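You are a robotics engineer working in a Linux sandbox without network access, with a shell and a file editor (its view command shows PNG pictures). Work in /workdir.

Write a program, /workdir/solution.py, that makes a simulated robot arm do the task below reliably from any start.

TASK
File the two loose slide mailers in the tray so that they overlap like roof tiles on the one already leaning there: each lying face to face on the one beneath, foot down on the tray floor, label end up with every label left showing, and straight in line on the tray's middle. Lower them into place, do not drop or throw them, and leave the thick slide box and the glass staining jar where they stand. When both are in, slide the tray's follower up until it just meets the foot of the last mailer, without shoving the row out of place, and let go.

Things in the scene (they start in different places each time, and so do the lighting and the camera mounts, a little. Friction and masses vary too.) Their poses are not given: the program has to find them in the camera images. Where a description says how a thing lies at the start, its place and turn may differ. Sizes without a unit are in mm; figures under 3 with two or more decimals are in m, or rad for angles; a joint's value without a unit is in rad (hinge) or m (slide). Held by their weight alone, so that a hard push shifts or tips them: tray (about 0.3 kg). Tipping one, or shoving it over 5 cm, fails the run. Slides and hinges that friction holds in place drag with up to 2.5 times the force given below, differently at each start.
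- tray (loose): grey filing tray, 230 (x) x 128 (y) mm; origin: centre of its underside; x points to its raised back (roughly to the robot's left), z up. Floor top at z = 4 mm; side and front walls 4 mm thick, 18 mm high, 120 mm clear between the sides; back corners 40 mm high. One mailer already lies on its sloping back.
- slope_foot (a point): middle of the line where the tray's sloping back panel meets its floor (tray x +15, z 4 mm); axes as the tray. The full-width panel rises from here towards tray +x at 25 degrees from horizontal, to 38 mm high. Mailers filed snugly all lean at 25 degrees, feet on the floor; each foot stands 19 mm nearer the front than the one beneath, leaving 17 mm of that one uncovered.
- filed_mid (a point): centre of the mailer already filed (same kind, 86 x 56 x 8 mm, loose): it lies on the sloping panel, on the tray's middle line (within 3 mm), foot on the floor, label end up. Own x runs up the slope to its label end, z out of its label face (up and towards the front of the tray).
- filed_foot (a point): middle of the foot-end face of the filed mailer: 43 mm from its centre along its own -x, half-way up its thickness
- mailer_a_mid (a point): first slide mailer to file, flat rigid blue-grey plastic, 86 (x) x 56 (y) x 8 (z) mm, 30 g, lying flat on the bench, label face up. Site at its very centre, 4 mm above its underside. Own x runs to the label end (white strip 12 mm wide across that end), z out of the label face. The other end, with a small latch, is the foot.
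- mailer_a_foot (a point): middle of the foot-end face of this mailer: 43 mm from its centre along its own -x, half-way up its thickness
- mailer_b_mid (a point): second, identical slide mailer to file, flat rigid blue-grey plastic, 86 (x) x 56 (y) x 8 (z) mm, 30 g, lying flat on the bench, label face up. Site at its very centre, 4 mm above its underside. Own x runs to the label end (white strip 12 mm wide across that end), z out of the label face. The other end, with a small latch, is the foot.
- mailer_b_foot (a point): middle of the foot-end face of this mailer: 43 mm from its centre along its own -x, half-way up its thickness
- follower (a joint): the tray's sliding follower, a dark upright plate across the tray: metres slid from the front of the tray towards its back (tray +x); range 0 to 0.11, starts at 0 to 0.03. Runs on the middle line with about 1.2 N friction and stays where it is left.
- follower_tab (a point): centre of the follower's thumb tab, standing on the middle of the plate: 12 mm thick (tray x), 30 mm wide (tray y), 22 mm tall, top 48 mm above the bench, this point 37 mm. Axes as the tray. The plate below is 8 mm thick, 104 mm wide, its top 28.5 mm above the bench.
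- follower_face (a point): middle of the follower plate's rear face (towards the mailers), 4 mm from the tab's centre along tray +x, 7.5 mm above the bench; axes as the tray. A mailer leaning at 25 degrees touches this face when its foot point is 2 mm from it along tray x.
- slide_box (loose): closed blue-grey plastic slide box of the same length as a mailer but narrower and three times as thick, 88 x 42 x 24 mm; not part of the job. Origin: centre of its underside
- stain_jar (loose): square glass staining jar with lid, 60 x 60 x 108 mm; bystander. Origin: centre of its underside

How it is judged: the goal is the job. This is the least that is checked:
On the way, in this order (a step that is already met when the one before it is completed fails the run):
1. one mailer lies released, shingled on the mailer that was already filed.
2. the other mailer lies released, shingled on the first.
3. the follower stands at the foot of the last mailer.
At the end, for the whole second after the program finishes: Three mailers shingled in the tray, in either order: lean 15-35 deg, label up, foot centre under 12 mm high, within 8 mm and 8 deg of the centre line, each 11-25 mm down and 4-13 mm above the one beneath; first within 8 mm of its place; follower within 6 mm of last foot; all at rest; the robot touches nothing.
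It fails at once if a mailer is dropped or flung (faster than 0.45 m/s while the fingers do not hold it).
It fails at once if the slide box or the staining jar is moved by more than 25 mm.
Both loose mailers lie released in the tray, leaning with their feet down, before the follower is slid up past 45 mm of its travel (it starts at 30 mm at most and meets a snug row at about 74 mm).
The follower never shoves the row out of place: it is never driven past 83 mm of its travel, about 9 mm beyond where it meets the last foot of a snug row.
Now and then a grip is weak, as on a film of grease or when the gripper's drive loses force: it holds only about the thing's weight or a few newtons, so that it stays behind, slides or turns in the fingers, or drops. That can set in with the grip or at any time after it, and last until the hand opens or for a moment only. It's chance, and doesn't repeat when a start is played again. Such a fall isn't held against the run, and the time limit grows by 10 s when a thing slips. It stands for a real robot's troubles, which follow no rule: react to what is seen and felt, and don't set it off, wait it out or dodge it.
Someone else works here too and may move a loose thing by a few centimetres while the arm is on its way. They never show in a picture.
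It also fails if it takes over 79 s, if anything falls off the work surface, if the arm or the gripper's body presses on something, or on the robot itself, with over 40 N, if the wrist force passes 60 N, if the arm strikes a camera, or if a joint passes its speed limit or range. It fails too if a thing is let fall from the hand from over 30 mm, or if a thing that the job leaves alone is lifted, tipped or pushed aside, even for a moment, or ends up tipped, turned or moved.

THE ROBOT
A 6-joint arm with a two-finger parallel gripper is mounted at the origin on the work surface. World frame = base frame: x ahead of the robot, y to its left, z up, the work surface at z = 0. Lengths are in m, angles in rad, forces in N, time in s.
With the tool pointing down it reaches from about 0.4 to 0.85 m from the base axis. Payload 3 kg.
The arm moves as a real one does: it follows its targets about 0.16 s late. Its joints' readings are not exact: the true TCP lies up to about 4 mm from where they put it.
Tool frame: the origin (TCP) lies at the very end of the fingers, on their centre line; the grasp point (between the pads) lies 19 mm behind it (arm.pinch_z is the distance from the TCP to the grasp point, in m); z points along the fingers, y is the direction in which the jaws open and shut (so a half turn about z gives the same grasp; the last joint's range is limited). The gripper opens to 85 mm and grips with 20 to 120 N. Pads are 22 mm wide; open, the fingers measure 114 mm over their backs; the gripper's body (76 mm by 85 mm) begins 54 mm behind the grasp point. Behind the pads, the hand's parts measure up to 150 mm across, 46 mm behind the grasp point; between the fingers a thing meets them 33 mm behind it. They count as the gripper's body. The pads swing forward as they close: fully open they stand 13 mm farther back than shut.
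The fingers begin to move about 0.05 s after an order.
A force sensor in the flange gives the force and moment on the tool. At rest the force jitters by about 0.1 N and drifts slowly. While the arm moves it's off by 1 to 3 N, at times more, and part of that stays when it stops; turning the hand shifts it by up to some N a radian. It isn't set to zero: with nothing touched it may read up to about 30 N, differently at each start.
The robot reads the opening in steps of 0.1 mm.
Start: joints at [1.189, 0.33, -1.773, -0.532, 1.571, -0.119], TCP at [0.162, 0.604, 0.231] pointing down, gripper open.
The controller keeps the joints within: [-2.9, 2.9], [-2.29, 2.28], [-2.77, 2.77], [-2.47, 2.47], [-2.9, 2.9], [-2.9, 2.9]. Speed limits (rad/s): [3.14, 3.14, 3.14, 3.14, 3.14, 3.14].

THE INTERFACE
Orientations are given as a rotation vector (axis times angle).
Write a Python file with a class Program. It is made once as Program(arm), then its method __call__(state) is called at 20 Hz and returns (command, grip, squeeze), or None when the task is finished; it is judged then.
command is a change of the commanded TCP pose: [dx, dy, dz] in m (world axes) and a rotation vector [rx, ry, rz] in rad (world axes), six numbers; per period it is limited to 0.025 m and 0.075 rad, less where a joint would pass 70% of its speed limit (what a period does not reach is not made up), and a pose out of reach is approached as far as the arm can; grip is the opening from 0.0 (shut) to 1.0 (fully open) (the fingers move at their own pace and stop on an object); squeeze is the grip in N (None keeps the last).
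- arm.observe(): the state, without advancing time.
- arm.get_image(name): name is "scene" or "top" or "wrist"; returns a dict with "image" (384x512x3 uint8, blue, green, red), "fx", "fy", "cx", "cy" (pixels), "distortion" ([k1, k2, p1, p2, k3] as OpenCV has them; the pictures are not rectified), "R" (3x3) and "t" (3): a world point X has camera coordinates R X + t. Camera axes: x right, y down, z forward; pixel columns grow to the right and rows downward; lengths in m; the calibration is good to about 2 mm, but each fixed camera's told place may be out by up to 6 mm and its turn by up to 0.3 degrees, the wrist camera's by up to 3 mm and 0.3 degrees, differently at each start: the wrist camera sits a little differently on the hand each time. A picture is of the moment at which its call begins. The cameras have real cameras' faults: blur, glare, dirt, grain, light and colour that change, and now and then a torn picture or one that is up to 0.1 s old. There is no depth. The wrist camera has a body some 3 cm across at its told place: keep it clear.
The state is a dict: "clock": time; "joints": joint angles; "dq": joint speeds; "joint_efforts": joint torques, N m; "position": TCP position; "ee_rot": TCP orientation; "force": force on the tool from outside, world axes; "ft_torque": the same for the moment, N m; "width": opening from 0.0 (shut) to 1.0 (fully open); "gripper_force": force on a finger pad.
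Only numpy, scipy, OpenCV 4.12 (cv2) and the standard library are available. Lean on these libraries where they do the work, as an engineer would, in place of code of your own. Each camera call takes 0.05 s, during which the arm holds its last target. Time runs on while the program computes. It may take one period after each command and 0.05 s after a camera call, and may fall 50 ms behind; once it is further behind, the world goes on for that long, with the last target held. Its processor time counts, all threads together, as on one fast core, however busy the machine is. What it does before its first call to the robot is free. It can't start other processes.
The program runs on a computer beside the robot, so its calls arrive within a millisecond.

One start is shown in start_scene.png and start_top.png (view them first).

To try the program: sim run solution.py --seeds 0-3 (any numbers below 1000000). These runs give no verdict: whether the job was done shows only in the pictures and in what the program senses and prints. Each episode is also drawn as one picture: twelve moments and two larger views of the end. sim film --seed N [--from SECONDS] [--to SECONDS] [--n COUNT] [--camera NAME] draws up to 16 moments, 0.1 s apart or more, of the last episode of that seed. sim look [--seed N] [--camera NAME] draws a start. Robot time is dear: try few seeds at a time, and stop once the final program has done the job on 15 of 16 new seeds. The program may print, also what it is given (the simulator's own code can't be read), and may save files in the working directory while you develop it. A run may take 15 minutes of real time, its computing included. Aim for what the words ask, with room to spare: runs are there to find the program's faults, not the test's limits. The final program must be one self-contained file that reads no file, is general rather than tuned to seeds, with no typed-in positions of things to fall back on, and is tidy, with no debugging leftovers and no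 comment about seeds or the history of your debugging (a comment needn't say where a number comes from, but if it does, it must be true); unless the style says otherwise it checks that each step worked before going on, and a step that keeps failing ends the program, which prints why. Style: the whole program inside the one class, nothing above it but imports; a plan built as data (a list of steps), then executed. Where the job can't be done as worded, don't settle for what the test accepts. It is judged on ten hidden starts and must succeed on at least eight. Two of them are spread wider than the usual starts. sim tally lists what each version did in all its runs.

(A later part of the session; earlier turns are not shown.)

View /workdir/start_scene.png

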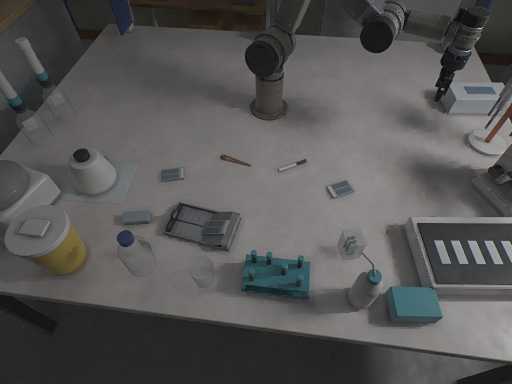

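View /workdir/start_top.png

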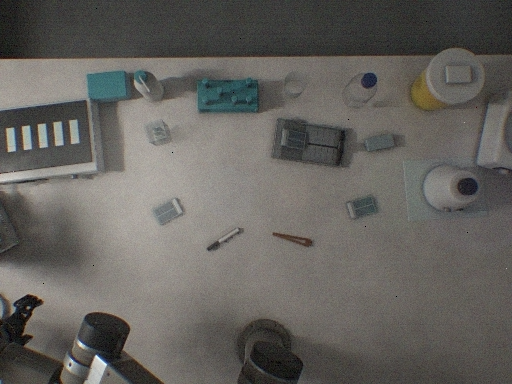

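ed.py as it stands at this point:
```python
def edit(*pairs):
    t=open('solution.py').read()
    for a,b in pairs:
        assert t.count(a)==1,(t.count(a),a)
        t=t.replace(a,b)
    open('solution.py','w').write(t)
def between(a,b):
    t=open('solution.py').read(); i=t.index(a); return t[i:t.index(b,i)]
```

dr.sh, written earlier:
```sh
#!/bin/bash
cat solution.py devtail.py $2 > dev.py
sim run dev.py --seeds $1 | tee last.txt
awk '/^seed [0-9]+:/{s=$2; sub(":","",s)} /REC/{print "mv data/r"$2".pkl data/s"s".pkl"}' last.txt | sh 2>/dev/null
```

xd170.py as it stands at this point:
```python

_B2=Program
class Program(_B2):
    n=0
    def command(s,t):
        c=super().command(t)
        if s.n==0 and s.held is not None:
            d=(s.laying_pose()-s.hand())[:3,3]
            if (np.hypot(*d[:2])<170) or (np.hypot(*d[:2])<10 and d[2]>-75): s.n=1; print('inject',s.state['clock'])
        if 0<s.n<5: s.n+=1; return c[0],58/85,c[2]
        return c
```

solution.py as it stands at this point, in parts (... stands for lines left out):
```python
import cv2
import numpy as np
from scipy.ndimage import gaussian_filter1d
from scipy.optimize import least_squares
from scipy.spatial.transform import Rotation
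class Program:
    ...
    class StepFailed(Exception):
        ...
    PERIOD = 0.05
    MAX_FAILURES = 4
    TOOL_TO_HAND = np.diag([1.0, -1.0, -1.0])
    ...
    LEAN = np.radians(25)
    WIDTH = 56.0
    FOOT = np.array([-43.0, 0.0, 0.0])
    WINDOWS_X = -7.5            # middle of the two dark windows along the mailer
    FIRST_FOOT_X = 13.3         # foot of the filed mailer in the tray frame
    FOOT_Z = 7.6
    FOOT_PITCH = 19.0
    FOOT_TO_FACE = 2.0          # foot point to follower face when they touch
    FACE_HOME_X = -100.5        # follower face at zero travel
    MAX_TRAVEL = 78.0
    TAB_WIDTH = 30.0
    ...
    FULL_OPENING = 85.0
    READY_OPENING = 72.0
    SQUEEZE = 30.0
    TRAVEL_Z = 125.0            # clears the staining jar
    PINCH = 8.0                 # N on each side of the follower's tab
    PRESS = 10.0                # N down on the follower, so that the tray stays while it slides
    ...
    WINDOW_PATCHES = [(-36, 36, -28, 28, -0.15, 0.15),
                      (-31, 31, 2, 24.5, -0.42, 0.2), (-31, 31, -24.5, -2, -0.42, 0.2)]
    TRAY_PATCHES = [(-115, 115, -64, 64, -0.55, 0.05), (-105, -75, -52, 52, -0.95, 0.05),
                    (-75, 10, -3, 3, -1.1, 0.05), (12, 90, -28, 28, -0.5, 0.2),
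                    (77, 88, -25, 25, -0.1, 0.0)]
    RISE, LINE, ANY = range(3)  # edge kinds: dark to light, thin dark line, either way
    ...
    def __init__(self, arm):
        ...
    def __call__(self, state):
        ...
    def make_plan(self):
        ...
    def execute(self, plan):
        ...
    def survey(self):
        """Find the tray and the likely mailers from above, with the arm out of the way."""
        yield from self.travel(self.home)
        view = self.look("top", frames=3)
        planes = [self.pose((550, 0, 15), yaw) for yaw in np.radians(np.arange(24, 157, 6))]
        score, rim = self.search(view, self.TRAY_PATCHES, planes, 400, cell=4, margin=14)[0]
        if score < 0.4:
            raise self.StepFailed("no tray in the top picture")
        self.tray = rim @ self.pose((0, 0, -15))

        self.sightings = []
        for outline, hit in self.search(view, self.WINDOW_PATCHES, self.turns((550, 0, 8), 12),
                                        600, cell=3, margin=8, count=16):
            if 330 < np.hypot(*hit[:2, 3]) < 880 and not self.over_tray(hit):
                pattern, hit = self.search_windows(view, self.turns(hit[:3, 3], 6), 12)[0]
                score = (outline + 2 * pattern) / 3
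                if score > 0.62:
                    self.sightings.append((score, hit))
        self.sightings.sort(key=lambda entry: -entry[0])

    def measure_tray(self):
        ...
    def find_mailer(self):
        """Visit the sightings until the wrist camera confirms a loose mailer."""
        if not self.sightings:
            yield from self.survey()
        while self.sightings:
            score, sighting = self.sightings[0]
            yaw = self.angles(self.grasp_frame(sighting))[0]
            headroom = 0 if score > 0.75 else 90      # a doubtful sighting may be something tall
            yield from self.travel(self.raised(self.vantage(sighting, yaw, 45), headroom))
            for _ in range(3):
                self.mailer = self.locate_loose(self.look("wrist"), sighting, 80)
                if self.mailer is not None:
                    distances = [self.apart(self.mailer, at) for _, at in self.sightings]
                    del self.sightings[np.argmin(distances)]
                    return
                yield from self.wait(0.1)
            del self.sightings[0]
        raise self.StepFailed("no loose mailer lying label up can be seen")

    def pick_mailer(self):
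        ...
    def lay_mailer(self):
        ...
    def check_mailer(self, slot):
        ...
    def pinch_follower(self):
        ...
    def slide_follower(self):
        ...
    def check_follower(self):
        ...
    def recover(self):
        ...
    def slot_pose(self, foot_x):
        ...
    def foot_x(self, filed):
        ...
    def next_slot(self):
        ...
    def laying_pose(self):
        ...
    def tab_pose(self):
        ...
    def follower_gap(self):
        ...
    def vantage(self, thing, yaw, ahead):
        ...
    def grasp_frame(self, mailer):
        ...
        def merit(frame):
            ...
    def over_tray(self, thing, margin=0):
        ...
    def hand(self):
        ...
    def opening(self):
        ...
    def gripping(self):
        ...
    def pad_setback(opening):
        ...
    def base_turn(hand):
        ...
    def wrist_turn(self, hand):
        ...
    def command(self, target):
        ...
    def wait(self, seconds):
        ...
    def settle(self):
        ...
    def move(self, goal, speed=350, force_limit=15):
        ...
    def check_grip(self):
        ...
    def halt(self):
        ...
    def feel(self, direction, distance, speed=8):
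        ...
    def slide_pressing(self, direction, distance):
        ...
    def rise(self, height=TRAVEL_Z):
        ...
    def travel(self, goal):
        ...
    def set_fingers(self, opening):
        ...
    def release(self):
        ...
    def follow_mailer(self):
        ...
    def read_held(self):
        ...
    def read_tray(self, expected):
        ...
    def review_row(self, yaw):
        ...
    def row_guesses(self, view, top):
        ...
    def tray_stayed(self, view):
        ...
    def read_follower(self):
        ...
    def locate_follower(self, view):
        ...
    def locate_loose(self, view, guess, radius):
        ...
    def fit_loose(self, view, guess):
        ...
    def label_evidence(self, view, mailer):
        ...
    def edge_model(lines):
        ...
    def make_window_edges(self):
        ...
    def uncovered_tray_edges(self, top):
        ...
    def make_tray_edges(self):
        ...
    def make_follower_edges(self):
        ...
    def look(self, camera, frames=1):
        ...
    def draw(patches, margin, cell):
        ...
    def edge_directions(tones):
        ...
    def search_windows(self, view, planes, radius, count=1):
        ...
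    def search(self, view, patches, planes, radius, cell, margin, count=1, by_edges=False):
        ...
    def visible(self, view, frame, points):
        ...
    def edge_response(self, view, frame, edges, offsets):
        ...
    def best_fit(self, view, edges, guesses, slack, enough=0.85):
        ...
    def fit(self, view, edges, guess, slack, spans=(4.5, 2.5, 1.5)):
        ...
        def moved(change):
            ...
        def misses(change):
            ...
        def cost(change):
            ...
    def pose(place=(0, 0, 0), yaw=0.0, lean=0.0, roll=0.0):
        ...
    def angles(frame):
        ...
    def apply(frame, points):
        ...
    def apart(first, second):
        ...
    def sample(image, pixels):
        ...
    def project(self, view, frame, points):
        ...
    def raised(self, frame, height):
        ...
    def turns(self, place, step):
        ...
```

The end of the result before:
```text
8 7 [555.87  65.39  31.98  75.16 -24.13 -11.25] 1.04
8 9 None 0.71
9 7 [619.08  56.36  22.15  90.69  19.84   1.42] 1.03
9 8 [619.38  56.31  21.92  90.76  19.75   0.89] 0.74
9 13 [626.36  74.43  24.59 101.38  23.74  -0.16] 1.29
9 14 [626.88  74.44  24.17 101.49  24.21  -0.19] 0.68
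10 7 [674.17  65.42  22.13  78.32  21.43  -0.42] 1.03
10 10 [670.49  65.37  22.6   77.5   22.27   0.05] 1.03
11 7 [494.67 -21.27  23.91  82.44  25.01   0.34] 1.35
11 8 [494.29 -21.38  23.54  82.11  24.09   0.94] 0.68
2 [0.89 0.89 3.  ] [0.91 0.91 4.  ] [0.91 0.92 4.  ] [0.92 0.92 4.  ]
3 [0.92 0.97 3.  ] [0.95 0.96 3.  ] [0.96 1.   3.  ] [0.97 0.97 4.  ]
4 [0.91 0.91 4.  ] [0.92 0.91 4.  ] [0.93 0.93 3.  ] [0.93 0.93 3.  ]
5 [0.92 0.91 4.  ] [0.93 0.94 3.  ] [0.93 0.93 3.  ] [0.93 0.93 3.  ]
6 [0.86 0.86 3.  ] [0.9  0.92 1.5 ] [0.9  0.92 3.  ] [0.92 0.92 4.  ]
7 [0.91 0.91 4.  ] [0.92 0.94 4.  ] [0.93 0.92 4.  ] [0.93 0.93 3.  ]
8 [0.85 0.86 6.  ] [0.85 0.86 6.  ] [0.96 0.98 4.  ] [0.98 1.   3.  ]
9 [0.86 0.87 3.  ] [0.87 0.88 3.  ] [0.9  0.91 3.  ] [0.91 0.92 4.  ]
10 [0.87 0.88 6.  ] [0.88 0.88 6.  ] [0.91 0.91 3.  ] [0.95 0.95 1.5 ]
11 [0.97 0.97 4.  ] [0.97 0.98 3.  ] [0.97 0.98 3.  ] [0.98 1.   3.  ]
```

```bash
cd /workdir; python3 - <<'E'
from ed import *
edit(("sighting, 80)\n","sighting, 100)\n"),
("        self.sightings.sort(key=lambda entry: -entry[0])\n","        self.sightings = sorted(self.sightings, key=lambda entry: -entry[0])[:3]\n"))
E
sed 's/<170/<260/; s/s.held is not None:/s.held is not None and len(s.row)==2 and s.hand()[2,3]>115:/' xd170.py > xd260.py
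./dr.sh 8-9 xd170.py; ./dr.sh 12-13 xd260.py
```

```bash
cd /workdir; sed -n 1,560p solution.py
```

```text
seed 8: ran (78.06 s, 5.61 s of it while the program computed)
  peaks (forces smoothed over 0.04 s; joint_speed as a share of its limit): {'wrist_N': 41.66, 'joint_speed': 0.65}; upsets: ['mailer_a was moved 16 mm at 2.5 s']
  printed:
    inject 16.1
    16.9 s: 'lay mailer 1' failed: the mailer slipped from the fingers
    Mailer 1 leaves 14.9 mm uncovered, -1.3 mm and -0.2 deg off the middle line, leaning 26 deg.
    42.3 s: 'find mailer 2' failed: no loose mailer lying label up can be seen
    53.8 s: 'find mailer 2' failed: no loose mailer lying label up can be seen
    65.1 s: 'find mailer 2' failed: no loose mailer lying label up can be seen
    76.5 s: 'find mailer 2' failed: no loose mailer lying label up can be seen
    Giving up: 'find mailer 2' keeps failing: no loose mailer lying label up can be seen
    REC 1799219768755 shift [ 1.5 -1.3 -1.8]
seed 9: ran (54.3 s, 2.6 s of it while the program computed)
  peaks (forces smoothed over 0.04 s; joint_speed as a share of its limit): {'wrist_N': 27.73, 'joint_speed': 0.68}; upsets: ['mailer_a was moved 22 mm at 6.8 s']
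  printed:
    inject 15.7
    16.4 s: 'lay mailer 1' failed: the mailer slipped from the fingers
    Mailer 1 leaves 17.9 mm uncovered, -0.5 mm and -0.1 deg off the middle line, leaning 26 deg.
    Mailer 2 leaves 16.5 mm uncovered, -0.7 mm and -0.0 deg off the middle line, leaning 25 deg.
    Follower at 76.2 mm of travel, gap -1.4 mm.
    Done: both mailers are filed and the follower is closed.
    REC 1799219768784 shift [ 0.3  0.7 -1.8]
seed 8 drawn, picture: /workdir/pics/film_25_8.png
seed 9 drawn, picture: /workdir/pics/film_25_9.png
2 run
seed 12: ran (55.62 s, 1.37 s of it while the program computed)
  peaks (forces smoothed over 0.04 s; joint_speed as a share of its limit): {'wrist_N': 30.69, 'joint_speed': 0.53}
  printed:
    Mailer 1 leaves 17.1 mm uncovered, -0.3 mm and -0.4 deg off the middle line, leaning 26 deg.
    inject 29.6833
    30.4 s: 'lay mailer 2' failed: the mailer slipped from the fingers
    Mailer 2 leaves 16.7 mm uncovered, +1.5 mm and -0.0 deg off the middle line, leaning 26 deg.
    Follower at 76.5 mm of travel, gap -1.6 mm.
    Done: both mailers are filed and the follower is closed.
    REC 1799219853298 shift [-0.  -1.1 -2. ]
seed 13: ran (59.75 s, 1.9 s of it while the program computed)
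  peaks (forces smoothed over 0.04 s; joint_speed as a share of its limit): {'wrist_N': 26.49, 'joint_speed': 0.57}; upsets: ['mailer_a was moved 32 mm at 7.2 s']
  printed:
    Mailer 1 leaves 17.8 mm uncovered, +0.9 mm and -0.4 deg off the middle line, leaning 26 deg.
    inject 31.9917
    32.7 s: 'lay mailer 2' failed: the mailer slipped from the fingers
    Mailer 2 leaves 17.8 mm uncovered, -0.4 mm and -0.3 deg off the middle line, leaning 25 deg.
    Follower at 73.2 mm of travel, gap -0.1 mm.
    Done: both mailers are filed and the follower is closed.
    REC 1799219853299 shift [ 0.4  1.  -2.4]
seed 12 drawn, picture: /workdir/pics/film_27_12.png
seed 13 drawn, picture: /workdir/pics/film_27_13.png
2 run
```

```text
import cv2
import numpy as np
from scipy.ndimage import gaussian_filter1d
from scipy.optimize import least_squares
from scipy.spatial.transform import Rotation


class Program:
    """Files two slide mailers in the tray like roof tiles and closes the follower on them.

    The top camera says roughly where things are; the wrist camera measures them by fitting
    edge models. Lengths are in mm and poses are 4x4 matrices. The "hand" frame is the tool
    frame turned half about its x axis: z runs up the hand and the camera sits on its +x side.
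    Steps and motions are generators that yield one command per control period.
    """

    class StepFailed(Exception):
        """A step's check did not pass; the message says why."""

    PERIOD = 0.05
    MAX_FAILURES = 4
    TOOL_TO_HAND = np.diag([1.0, -1.0, -1.0])

    # Mailers and tray.
    LEAN = np.radians(25)
    WIDTH = 56.0
    FOOT = np.array([-43.0, 0.0, 0.0])
    WINDOWS_X = -7.5            # middle of the two dark windows along the mailer
    FIRST_FOOT_X = 13.3         # foot of the filed mailer in the tray frame
    FOOT_Z = 7.6
    FOOT_PITCH = 19.0
    FOOT_TO_FACE = 2.0          # foot point to follower face when they touch
    FACE_HOME_X = -100.5        # follower face at zero travel
    MAX_TRAVEL = 78.0
    TAB_WIDTH = 30.0

    # Hand.
    FULL_OPENING = 85.0
    READY_OPENING = 72.0
    SQUEEZE = 30.0
    TRAVEL_Z = 125.0            # clears the staining jar
    PINCH = 8.0                 # N on each side of the follower's tab
    PRESS = 10.0                # N down on the follower, so that the tray stays while it slides

    # Coarse looks: rectangles (x0, x1, y0, y1, log brightness, blueness) against the bench.
    WINDOW_PATCHES = [(-36, 36, -28, 28, -0.15, 0.15),
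                      (-31, 31, 2, 24.5, -0.42, 0.2), (-31, 31, -24.5, -2, -0.42, 0.2)]
    TRAY_PATCHES = [(-115, 115, -64, 64, -0.55, 0.05), (-105, -75, -52, 52, -0.95, 0.05),
                    (-75, 10, -3, 3, -1.1, 0.05), (12, 90, -28, 28, -0.5, 0.2),
                    (77, 88, -25, 25, -0.1, 0.0)]
    RISE, LINE, ANY = range(3)  # edge kinds: dark to light, thin dark line, either way

    # ------------------------------------------------------------------ plan

    def __init__(self, arm):
        cv2.setNumThreads(1)
        self.arm = arm
        self.window_edges = self.make_window_edges()
        self.tray_edges = self.make_tray_edges()
        self.follower_edges = self.make_follower_edges()
        self.state = arm.observe()
        self.home = self.hand()
        self.target = self.hand()
        self.grip = self.READY_OPENING
        self.camera_shift = np.zeros(3)   # true minus told place of the wrist camera, hand frame
        self.tray = None
        self.face_x = self.FACE_HOME_X    # follower face in the tray frame
        self.row = []                     # filed mailers in the tray frame, bottom first
        self.sightings = []               # (score, rough pose) of loose mailers, likeliest first
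        self.mailer = None                # where the mailer being filed was found
        self.held = None                  # its pose in the hand frame while it is gripped
        self.free_force = 0.0             # vertical force reading just before the tab is pinched
        self.commands = self.execute(self.make_plan())

    def __call__(self, state):
        self.state = state
        return next(self.commands, None)

    def make_plan(self):
        """Steps as (name, action, arguments, step to go back to if this one fails)."""
        plan = [("survey", self.survey, (), "survey"),
                ("measure tray", self.measure_tray, (), "survey")]
        for slot in (1, 2):
            find = f"find mailer {slot}"
            plan += [(find, self.find_mailer, (), find),
                     (f"pick mailer {slot}", self.pick_mailer, (), find),
                     (f"lay mailer {slot}", self.lay_mailer, (), find),
                     (f"check mailer {slot}", self.check_mailer, (slot,), find)]
        return plan + [("pinch follower", self.pinch_follower, (), "pinch follower"),
                       ("slide follower", self.slide_follower, (), "pinch follower"),
                       ("check follower", self.check_follower, (), "pinch follower")]

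    def execute(self, plan):
        names = [step[0] for step in plan]
        failures = dict.fromkeys(names, 0)
        index = 0
        while index < len(plan):
            name, action, arguments, fall_back = plan[index]
            try:
                yield from action(*arguments)
                index += 1
            except self.StepFailed as reason:
                failures[name] += 1
                print(f"{self.state['clock']:.1f} s: '{name}' failed: {reason}")
                yield from self.recover()
                if failures[name] == self.MAX_FAILURES:
                    print(f"Giving up: '{name}' keeps failing: {reason}")
                    return
                index = names.index(fall_back)
        print("Done: both mailers are filed and the follower is closed.")

    # ------------------------------------------------------------------ steps

    def survey(self):
        """Find the tray and the likely mailers from above, with the arm out of the way."""
        yield from self.travel(self.home)
        view = self.look("top", frames=3)
        planes = [self.pose((550, 0, 15), yaw) for yaw in np.radians(np.arange(24, 157, 6))]
        score, rim = self.search(view, self.TRAY_PATCHES, planes, 400, cell=4, margin=14)[0]
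        if score < 0.4:
            raise self.StepFailed("no tray in the top picture")
        self.tray = rim @ self.pose((0, 0, -15))

        self.sightings = []
        for outline, hit in self.search(view, self.WINDOW_PATCHES, self.turns((550, 0, 8), 12),
                                        600, cell=3, margin=8, count=16):
            if 330 < np.hypot(*hit[:2, 3]) < 880 and not self.over_tray(hit):
                pattern, hit = self.search_windows(view, self.turns(hit[:3, 3], 6), 12)[0]
                score = (outline + 2 * pattern) / 3
                if score > 0.62:
                    self.sightings.append((score, hit))
        self.sightings = sorted(self.sightings, key=lambda entry: -entry[0])[:3]

    def measure_tray(self):
        """Measure the tray at two turns of the hand, which also gives the camera's offset."""
        self.row = [self.slot_pose(self.FIRST_FOOT_X)]
        places, hands = [], []
        for turn in (0, -np.pi / 2):
            yaw = self.angles(self.tray)[0] + turn
            yield from self.travel(self.vantage(self.tray, yaw, 45))
            view, self.row[-1] = yield from self.read_tray(self.row[-1])
            places.append(self.tray[:2, 3])
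            hands.append(view["hand"][:2, :2])
        shift = np.linalg.solve(hands[0] - hands[1], places[1] - places[0])
        if np.linalg.norm(shift) > 8:
            raise self.StepFailed("the tray moved between the two looks")
        self.camera_shift[:2] += shift
        self.tray[:2, 3] += hands[1] @ shift

    def find_mailer(self):
        """Visit the sightings until the wrist camera confirms a loose mailer."""
        if not self.sightings:
            yield from self.survey()
        while self.sightings:
            score, sighting = self.sightings[0]
            yaw = self.angles(self.grasp_frame(sighting))[0]
            headroom = 0 if score > 0.75 else 90      # a doubtful sighting may be something tall
            yield from self.travel(self.raised(self.vantage(sighting, yaw, 45), headroom))
            for _ in range(3):
                self.mailer = self.locate_loose(self.look("wrist"), sighting, 100)
                if self.mailer is not None:
                    distances = [self.apart(self.mailer, at) for _, at in self.sightings]
                    del self.sightings[np.argmin(distances)]
                    return
                yield from self.wait(0.1)
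            del self.sightings[0]
        raise self.StepFailed("no loose mailer lying label up can be seen")

    def pick_mailer(self):
        """Grip the mailer across its width, at its middle, and lift it."""
        for _ in range(3):
            hover = self.grasp_frame(self.mailer) @ self.pose((0, 0, 28))
            yield from self.move(hover)
            yield from self.settle()
            if (yield from self.follow_mailer()) < 6:
                break
        grasp = self.grasp_frame(self.mailer)
        on_bench = grasp[2, 2] > 0.999 and not self.over_tray(grasp)
        setback, gripping_setback = map(self.pad_setback, (self.READY_OPENING, self.WIDTH))
        if on_bench:
            yield from self.move(grasp @ self.pose((0, 0, 1.5 - setback)), 80, force_limit=8)
            touched = yield from self.feel(-grasp[:3, 2], 13)
            bench = self.hand()[2, 3] + setback
            if not touched or abs(bench + 4 - grasp[2, 3]) > 6:
                raise self.StepFailed("the fingers did not meet the bench beside the mailer")
            grasp[2, 3] = bench + 4
        yield from self.move(grasp @ self.pose((0, 0, -3.5 - gripping_setback)), 50,
                             force_limit=None if on_bench else 8)
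        yield from self.settle()
        if (yield from self.follow_mailer()) > 6:
            raise self.StepFailed("the mailer is not between the fingers")
        if on_bench:
            self.camera_shift[2] += grasp[2, 3] - self.mailer[2, 3]

        yield from self.set_fingers(0)
        if not self.gripping():
            raise self.StepFailed(f"the fingers closed to {self.opening():.0f} mm")
        self.held = np.linalg.inv(self.hand()) @ self.mailer
        yield from self.move(self.raised(self.target, 20), 80, force_limit=None)
        yield from self.settle()
        yield from self.read_held()

    def lay_mailer(self):
        """Carry the mailer over, lean it, lower it until it lands on the row, and let go."""
        yaw = self.angles(self.laying_pose())[0]
        if self.over_tray(self.mailer, 70):       # it fell here, and may have knocked the row
            shifted = yield from self.review_row(yaw)
        else:
            shifted = np.inf
            yield from self.rise()
            yield from self.move(self.vantage(self.laying_pose(), yaw, 0))
        for _ in range(3):
            yield from self.move(self.raised(self.laying_pose(), 45))
            yield from self.settle()
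            view = yield from self.read_held()
            if self.tray_stayed(view) or shifted < 3:
                break
            shifted = yield from self.review_row(yaw)
        else:
            raise self.StepFailed("the tray does not stay where it was measured")
        yield from self.move(self.raised(self.laying_pose(), 4), 80, force_limit=8)
        if not (yield from self.feel(np.array([0, 0, -1.0]), 9)):
            yield from self.read_held()
            foot = self.apply(np.linalg.inv(self.tray) @ self.hand() @ self.held, self.FOOT)
            if foot[2] > self.FOOT_Z + 3:
                raise self.StepFailed("the mailer did not land in the tray")
        yield from self.release()

    def check_mailer(self, slot):
        """Check that the released mailer is shingled on the one beneath."""
        middle = self.tray @ self.pose((5, 0, 0))
        yield from self.travel(self.vantage(middle, self.angles(self.target)[0], 50))
        _, laid = yield from self.read_tray(self.next_slot())
        uncovered = -(np.linalg.inv(self.row[-1]) @ laid)[0, 3]
        skew, lean, _ = np.degrees(self.angles(laid))
        report = (f"leaves {uncovered:.1f} mm uncovered, {laid[1, 3]:+.1f} mm and {skew:+.1f} deg "
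                  f"off the middle line, leaning {lean:.0f} deg")
        if not (13.5 < uncovered < 22 and abs(laid[1, 3]) < 4 and abs(skew) < 4 and 19 < lean < 31):
            raise self.StepFailed(f"it {report}")
        print(f"Mailer {slot} {report}.")
        self.row.append(laid)
        self.mailer = None

    def pinch_follower(self):
        """Pinch the thumb tab across its width."""
        yaw = self.angles(self.tray)[0]
        yield from self.travel(self.vantage(self.tray, yaw, 92))
        yield from self.read_follower()
        self.grip = self.TAB_WIDTH + 20
        yield from self.move(self.raised(self.tab_pose(), 20))
        yield from self.settle()
        yield from self.move(self.tab_pose(), 70, force_limit=8)
        yield from self.settle()
        self.free_force = self.state["force"][2]
        yield from self.set_fingers(self.TAB_WIDTH - 0.5)
        while self.state["gripper_force"] < 0.6 * self.PINCH:
            if self.grip < self.TAB_WIDTH - 3:
                raise self.StepFailed("the fingers get no hold on the tab")
            self.grip -= 0.1
            yield from self.wait(self.PERIOD)

    def slide_follower(self):
        """Slide the follower up in strokes, measuring what is left after each, and let go."""
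        for _ in range(5):
            gap = self.follower_gap()
            if gap < 0.8:
                break
            stroke = gap if gap < 10 else min(gap - 6, 36)
            before = self.tray
            yield from self.slide_pressing(self.tray[:3, 0], stroke)
            self.face_x += stroke
            yield from self.read_follower()
            if self.apart(self.tray, before) > 10:
                raise self.StepFailed("the tray is dragged along with the follower")
        yield from self.set_fingers(self.TAB_WIDTH + 20)

    def check_follower(self):
        """Lift the hand clear and check that the follower stands at the last foot."""
        yield from self.move(self.raised(self.target, 30), force_limit=None)
        yield from self.move(self.target @ self.pose((-20, 0, 25)))
        yield from self.settle()
        yield from self.read_follower()
        gap = self.follower_gap()
        if gap > 2:
            raise self.StepFailed(f"the follower is {gap:.1f} mm short of the last foot")
        print(f"Follower at {self.face_x - self.FACE_HOME_X:.1f} mm of travel, gap {gap:.1f} mm.")

    def recover(self):
        """After a failed step: empty the hand safely, rise, and note where to look again."""
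        self.target = self.hand()
        if self.held is not None:
            self.held = None
            rest = self.grasp_frame(self.mailer)
            if self.apart(rest, self.target) > 15:
                yield from self.travel(self.raised(rest, self.TRAVEL_Z - rest[2, 3]))
                yield from self.move(self.raised(rest, 50))
            yield from self.feel(np.array([0, 0, -1.0]), self.target[2, 3] - rest[2, 3] + 8, 20)
        yield from self.set_fingers(self.READY_OPENING)
        if self.mailer is not None:
            self.sightings.insert(0, (1, self.pose(self.mailer[:3, 3], self.angles(self.mailer)[0])))
            self.mailer = None
        yield from self.rise()

    # ------------------------------------------------------------------ poses of the job

    def slot_pose(self, foot_x):
        """A mailer filed on the middle line with its foot at foot_x, in the tray frame."""
        return self.pose((foot_x, 0, self.FOOT_Z), lean=self.LEAN) @ self.pose(-self.FOOT)

    def foot_x(self, filed):
        return self.apply(filed, self.FOOT)[0]

    def next_slot(self):
        return self.slot_pose(self.foot_x(self.row[-1]) - self.FOOT_PITCH)

    def laying_pose(self):
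        return self.tray @ self.next_slot() @ np.linalg.inv(self.held)

    def tab_pose(self):
        """Hand pose with the pads beside the thumb tab and the fingertips above the plate."""
        return self.tray @ self.pose((self.face_x - 8, 0, 37))

    def follower_gap(self):
        """How far the follower still has to go to meet the last foot."""
        meeting = self.foot_x(self.row[-1]) - self.FOOT_TO_FACE
        return min(meeting, self.FACE_HOME_X + self.MAX_TRAVEL) - self.face_x

    def vantage(self, thing, yaw, ahead):
        """Upright hand pose at travel height with the thing `ahead` mm to the camera's side."""
        return self.pose((*thing[:2, 3], self.TRAVEL_Z), yaw) @ self.pose((-ahead, 0, 0))

    def grasp_frame(self, mailer):
        """Of the two equal grasps, the one within the last joint's range that keeps the
        camera towards the middle of the bench, away from the tall things round it."""
        inward = 0.7 * self.tray[:2, 3] - mailer[:2, 3]
        inward /= np.linalg.norm(inward) + 1e-6
        nearby = self.apart(mailer, self.target) < 100
        if self.over_tray(mailer):
            inward = self.target[:2, 0]

        def merit(frame):
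            kept = nearby and frame[:3, 0] @ self.target[:3, 0] > 0.8
            return (abs(self.wrist_turn(frame)) < (2.84 if kept else 2.7), kept,
                    frame[:2, 0] @ inward)
        return max((mailer @ self.pose(yaw=yaw) for yaw in (0, np.pi)), key=merit)

    def over_tray(self, thing, margin=0):
        x, y, _ = self.apply(np.linalg.inv(self.tray), thing[:3, 3])
        return abs(x) < 115 + margin and abs(y) < 64 + margin

    # ------------------------------------------------------------------ motion

    def hand(self):
        hand = self.pose(1000 * np.asarray(self.state["position"]))
        hand[:3, :3] = Rotation.from_rotvec(self.state["ee_rot"]).as_matrix() @ self.TOOL_TO_HAND
        return hand

    def opening(self):
        return self.state["width"] * self.FULL_OPENING

    def gripping(self):
        return abs(self.opening() - self.WIDTH) < 5

    @staticmethod
    def pad_setback(opening):
        """How far the fingertips stand behind the TCP; they swing on an arc."""
        return 56.7 - np.sqrt(57.0 ** 2 - (opening / 2 - 6) ** 2)

    @staticmethod
    def base_turn(hand):
        """The first joint's angle for an upright hand, which stands 75 mm beside the arm's plane."""
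        x, y = hand[:2, 3]
        return np.arctan2(y, x) - np.arcsin(75 / max(np.hypot(x, y), 150))

    def wrist_turn(self, hand):
        """The last joint's angle for an upright hand."""
        return (self.base_turn(hand) - self.angles(hand)[0] + np.pi) % (2 * np.pi) - np.pi

    def command(self, target):
        shift = (target - self.target)[:3, 3] / 1000
        turn = Rotation.from_matrix(target[:3, :3] @ self.target[:3, :3].T).as_rotvec()
        self.target = target
        return np.r_[shift, turn], self.grip / self.FULL_OPENING, self.SQUEEZE

    def wait(self, seconds):
        for _ in range(round(seconds / self.PERIOD)):
            yield self.command(self.target)

    def settle(self):
        """Wait for the arm to stand still, and make up whatever it fell short of its target."""
        for _ in range(2):
            yield from self.wait(0.2)
            for _ in range(20):
                if np.abs(self.state["dq"]).max() < 0.012:
                    break
                yield from self.wait(self.PERIOD)
            miss = np.linalg.inv(self.target) @ self.hand()
            if np.linalg.norm(miss[:3, 3]) < 3 and np.abs(self.angles(miss)).max() < 0.02:
                return
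            goal, self.target = self.target, self.hand()
            yield from self.move(goal, 150)

    def move(self, goal, speed=350, force_limit=15):
        """Straight, smooth move that turns the way the last joint allows. It fails if a held
        mailer is lost or the force jumps by more than force_limit."""
        start, end = (np.r_[hand[:3, 3], self.base_turn(hand) - self.wrist_turn(hand),
                            self.angles(hand)[1:]] for hand in (self.target, goal))
        distance, angle = (np.linalg.norm(part) for part in np.split(end - start, 2))
        ramp = np.clip(max(min(np.sqrt(distance / 1100), speed / 1100), angle), 0.1, 0.35)
        cruise = max(distance / speed, angle / 1.4, ramp)
        pace = np.convolve(*(np.ones(int(np.ceil(time / self.PERIOD))) for time in (cruise, ramp)))
        forces = [np.array(self.state["force"])]
        for share in np.cumsum(pace) / pace.sum():
            point = start + (end - start) * share
            yield self.command(self.pose(point[:3], *point[3:]))
            forces = forces[-5:] + [np.array(self.state["force"])]
            if force_limit and np.linalg.norm(forces[-1] - forces[0]) > force_limit:
                yield from self.halt()
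                raise self.StepFailed("the hand met something on its way")
            yield from self.check_grip()

    def check_grip(self):
        if self.held is not None and not self.gripping():
            lost_at = self.hand() @ self.held
            yield from self.wait(0.4)
            if self.opening() < 5:
                self.mailer, self.held = lost_at, None
            raise self.StepFailed("the mailer slipped from the fingers")

    def halt(self):
        """Take back the lead that the target has over the arm."""
        yield self.command(self.hand())

    def feel(self, direction, distance, speed=8):
        """Creep along direction until something pushes back; returns whether it did."""
        yield from self.wait(0.2)
        start, pushes = self.target, []
        for travelled in np.arange(0, distance + 0.25 * speed, speed * self.PERIOD):
            pushes = pushes[-5:] + [-direction @ self.state["force"]]
            if pushes[-1] - min(pushes) > 2.5:
                yield from self.halt()
                return True
            yield self.command(self.pose(direction * min(travelled, distance)) @ start)
        return False

    def slide_pressing(self, direction, distance):
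        """Slide the pinched tab along direction, advancing only while pressing it down. The
        pinch is kept light, so that the pads slip before the pressure can grow large."""
        rest = 0.0
        for _ in range(round(6 / self.PERIOD)):
            self.grip += np.clip(0.02 * (self.state["gripper_force"] - self.PINCH), -0.1, 0.2)
            self.grip = max(self.grip, self.opening() - 0.6)
            force = self.state["force"][2] - self.free_force
            if force > 35 or self.opening() < self.TAB_WIDTH - 3:
                break
            sink = np.clip(0.02 * (self.PRESS - force), -0.3, 0.2)
            advance = min(distance, 30 * self.PERIOD) if force > 0.4 * self.PRESS else 0.0
            distance -= advance
            yield self.command(self.pose(direction * advance - [0, 0, sink]) @ self.target)
            rest += self.PERIOD * (distance == 0)
            if rest > 0.4:
                return
        raise self.StepFailed("the fingers cannot keep a steady hold on the tab")

    def rise(self, height=TRAVEL_Z):
        if self.target[2, 3] < height - 1:
            yield from self.move(self.raised(self.target, height - self.target[2, 3]), force_limit=None)

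    def travel(self, goal):
        yield from self.rise(goal[2, 3])
        yield from self.move(goal)
        yield from self.settle()

    def set_fingers(self, opening):
        self.grip = opening
        yield from self.wait(0.15)
        for _ in range(20):
            before = self.opening()
            yield from self.wait(0.1)
            if abs(self.opening() - before) < 0.25:
                return

    def release(self):
        self.mailer, self.held = self.hand() @ self.held, None
        yield from self.set_fingers(self.READY_OPENING)
        yield from self.move(self.target @ self.pose((0, 0, 15)), 80, force_limit=None)

    # ------------------------------------------------------------------ measuring

    def follow_mailer(self):
        """Measure the loose mailer again; returns how far it is from where it was."""
        for _ in range(3):
            view = self.look("wrist")
            found, quality = self.fit_loose(view, self.mailer)
            if quality < 0.8:
                found = self.locate_loose(view, self.mailer, 60)
            if found is not None:
                moved = self.apart(found, self.mailer)
                self.mailer = found
                return moved
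            yield from self.wait(0.1)
        raise self.StepFailed("the mailer is no longer in sight")

    def read_held(self):
        """Measure how the mailer sits in the fingers; returns the view used."""
        for _ in range(3):
            yield from self.check_grip()
            view = self.look("wrist")
            guesses = [view["hand"] @ self.held @ self.pose((slide, 0, 0), lean=np.radians(turn))
                       for slide in (0, -6, 6) for turn in (0, -12, 12)]
            found, quality = self.best_fit(dict(view, loaded=False), self.window_edges, guesses,
                                           (4, 3, 3, 3, 6, 1))
            if quality > 0.72:
                self.held = np.linalg.inv(view["hand"]) @ found
                return view
            yield from self.wait(0.1)
        raise self.StepFailed("the mailer does not sit in the fingers as it was gripped")

    def read_tray(self, expected):
        """Measure the tray; returns the view and the row's top mailer in the tray frame."""
        edges = self.uncovered_tray_edges(expected)
        for _ in range(4):
            view = self.look("wrist")
            guesses = self.row_guesses(view, self.tray @ expected)
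            top, quality = self.best_fit(view, self.window_edges, guesses, (5, 5, 4, 5, 2, 1))
            if quality > 0.72:
                implied = top @ np.linalg.inv(expected)
                implied = self.pose((*implied[:2, 3], self.tray[2, 3]), self.angles(implied)[0])
                tray, quality = self.best_fit(view, edges, (implied, self.tray), (3, 3, 3, 3, 0, 0))
                if quality > 0.55:
                    self.tray = tray
                    return view, np.linalg.inv(tray) @ top
            yield from self.wait(0.1)
        raise self.StepFailed("the tray and its top mailer cannot be made out")

    def review_row(self, yaw):
        """Look at the row past the held mailer; returns how far the tray has moved."""
        before = self.tray
        yield from self.travel(self.vantage(self.tray @ self.row[-1], yaw, 80))
        _, self.row[-1] = yield from self.read_tray(self.row[-1])
        return self.apart(self.tray, before)

    def row_guesses(self, view, top):
        """Where the top mailer may be: as expected, or else wherever its windows show."""
        yield top
        windows = self.pose((self.WINDOWS_X, 0, 4))
        planes = [self.pose((top @ windows)[:3, 3], self.angles(top)[0] + turn, self.LEAN)
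                  for turn in np.radians(np.arange(-25, 26, 5))]
        for _, hit in self.search_windows(view, planes, 70, count=2):
            yield hit @ np.linalg.inv(windows)

    def tray_stayed(self, view):
        """Whether a close view finds the tray where it was; if so, its place is refined."""
        edges = self.uncovered_tray_edges(self.row[-1])
        tray, quality = self.fit(view, edges, self.tray, (1.5, 1.5, 1, 0.1, 0, 0), spans=(3, 1.5))
        stayed = quality > 0.8 and self.apart(tray, self.tray) < 4.5
        if stayed:
            self.tray = tray
        return stayed
```

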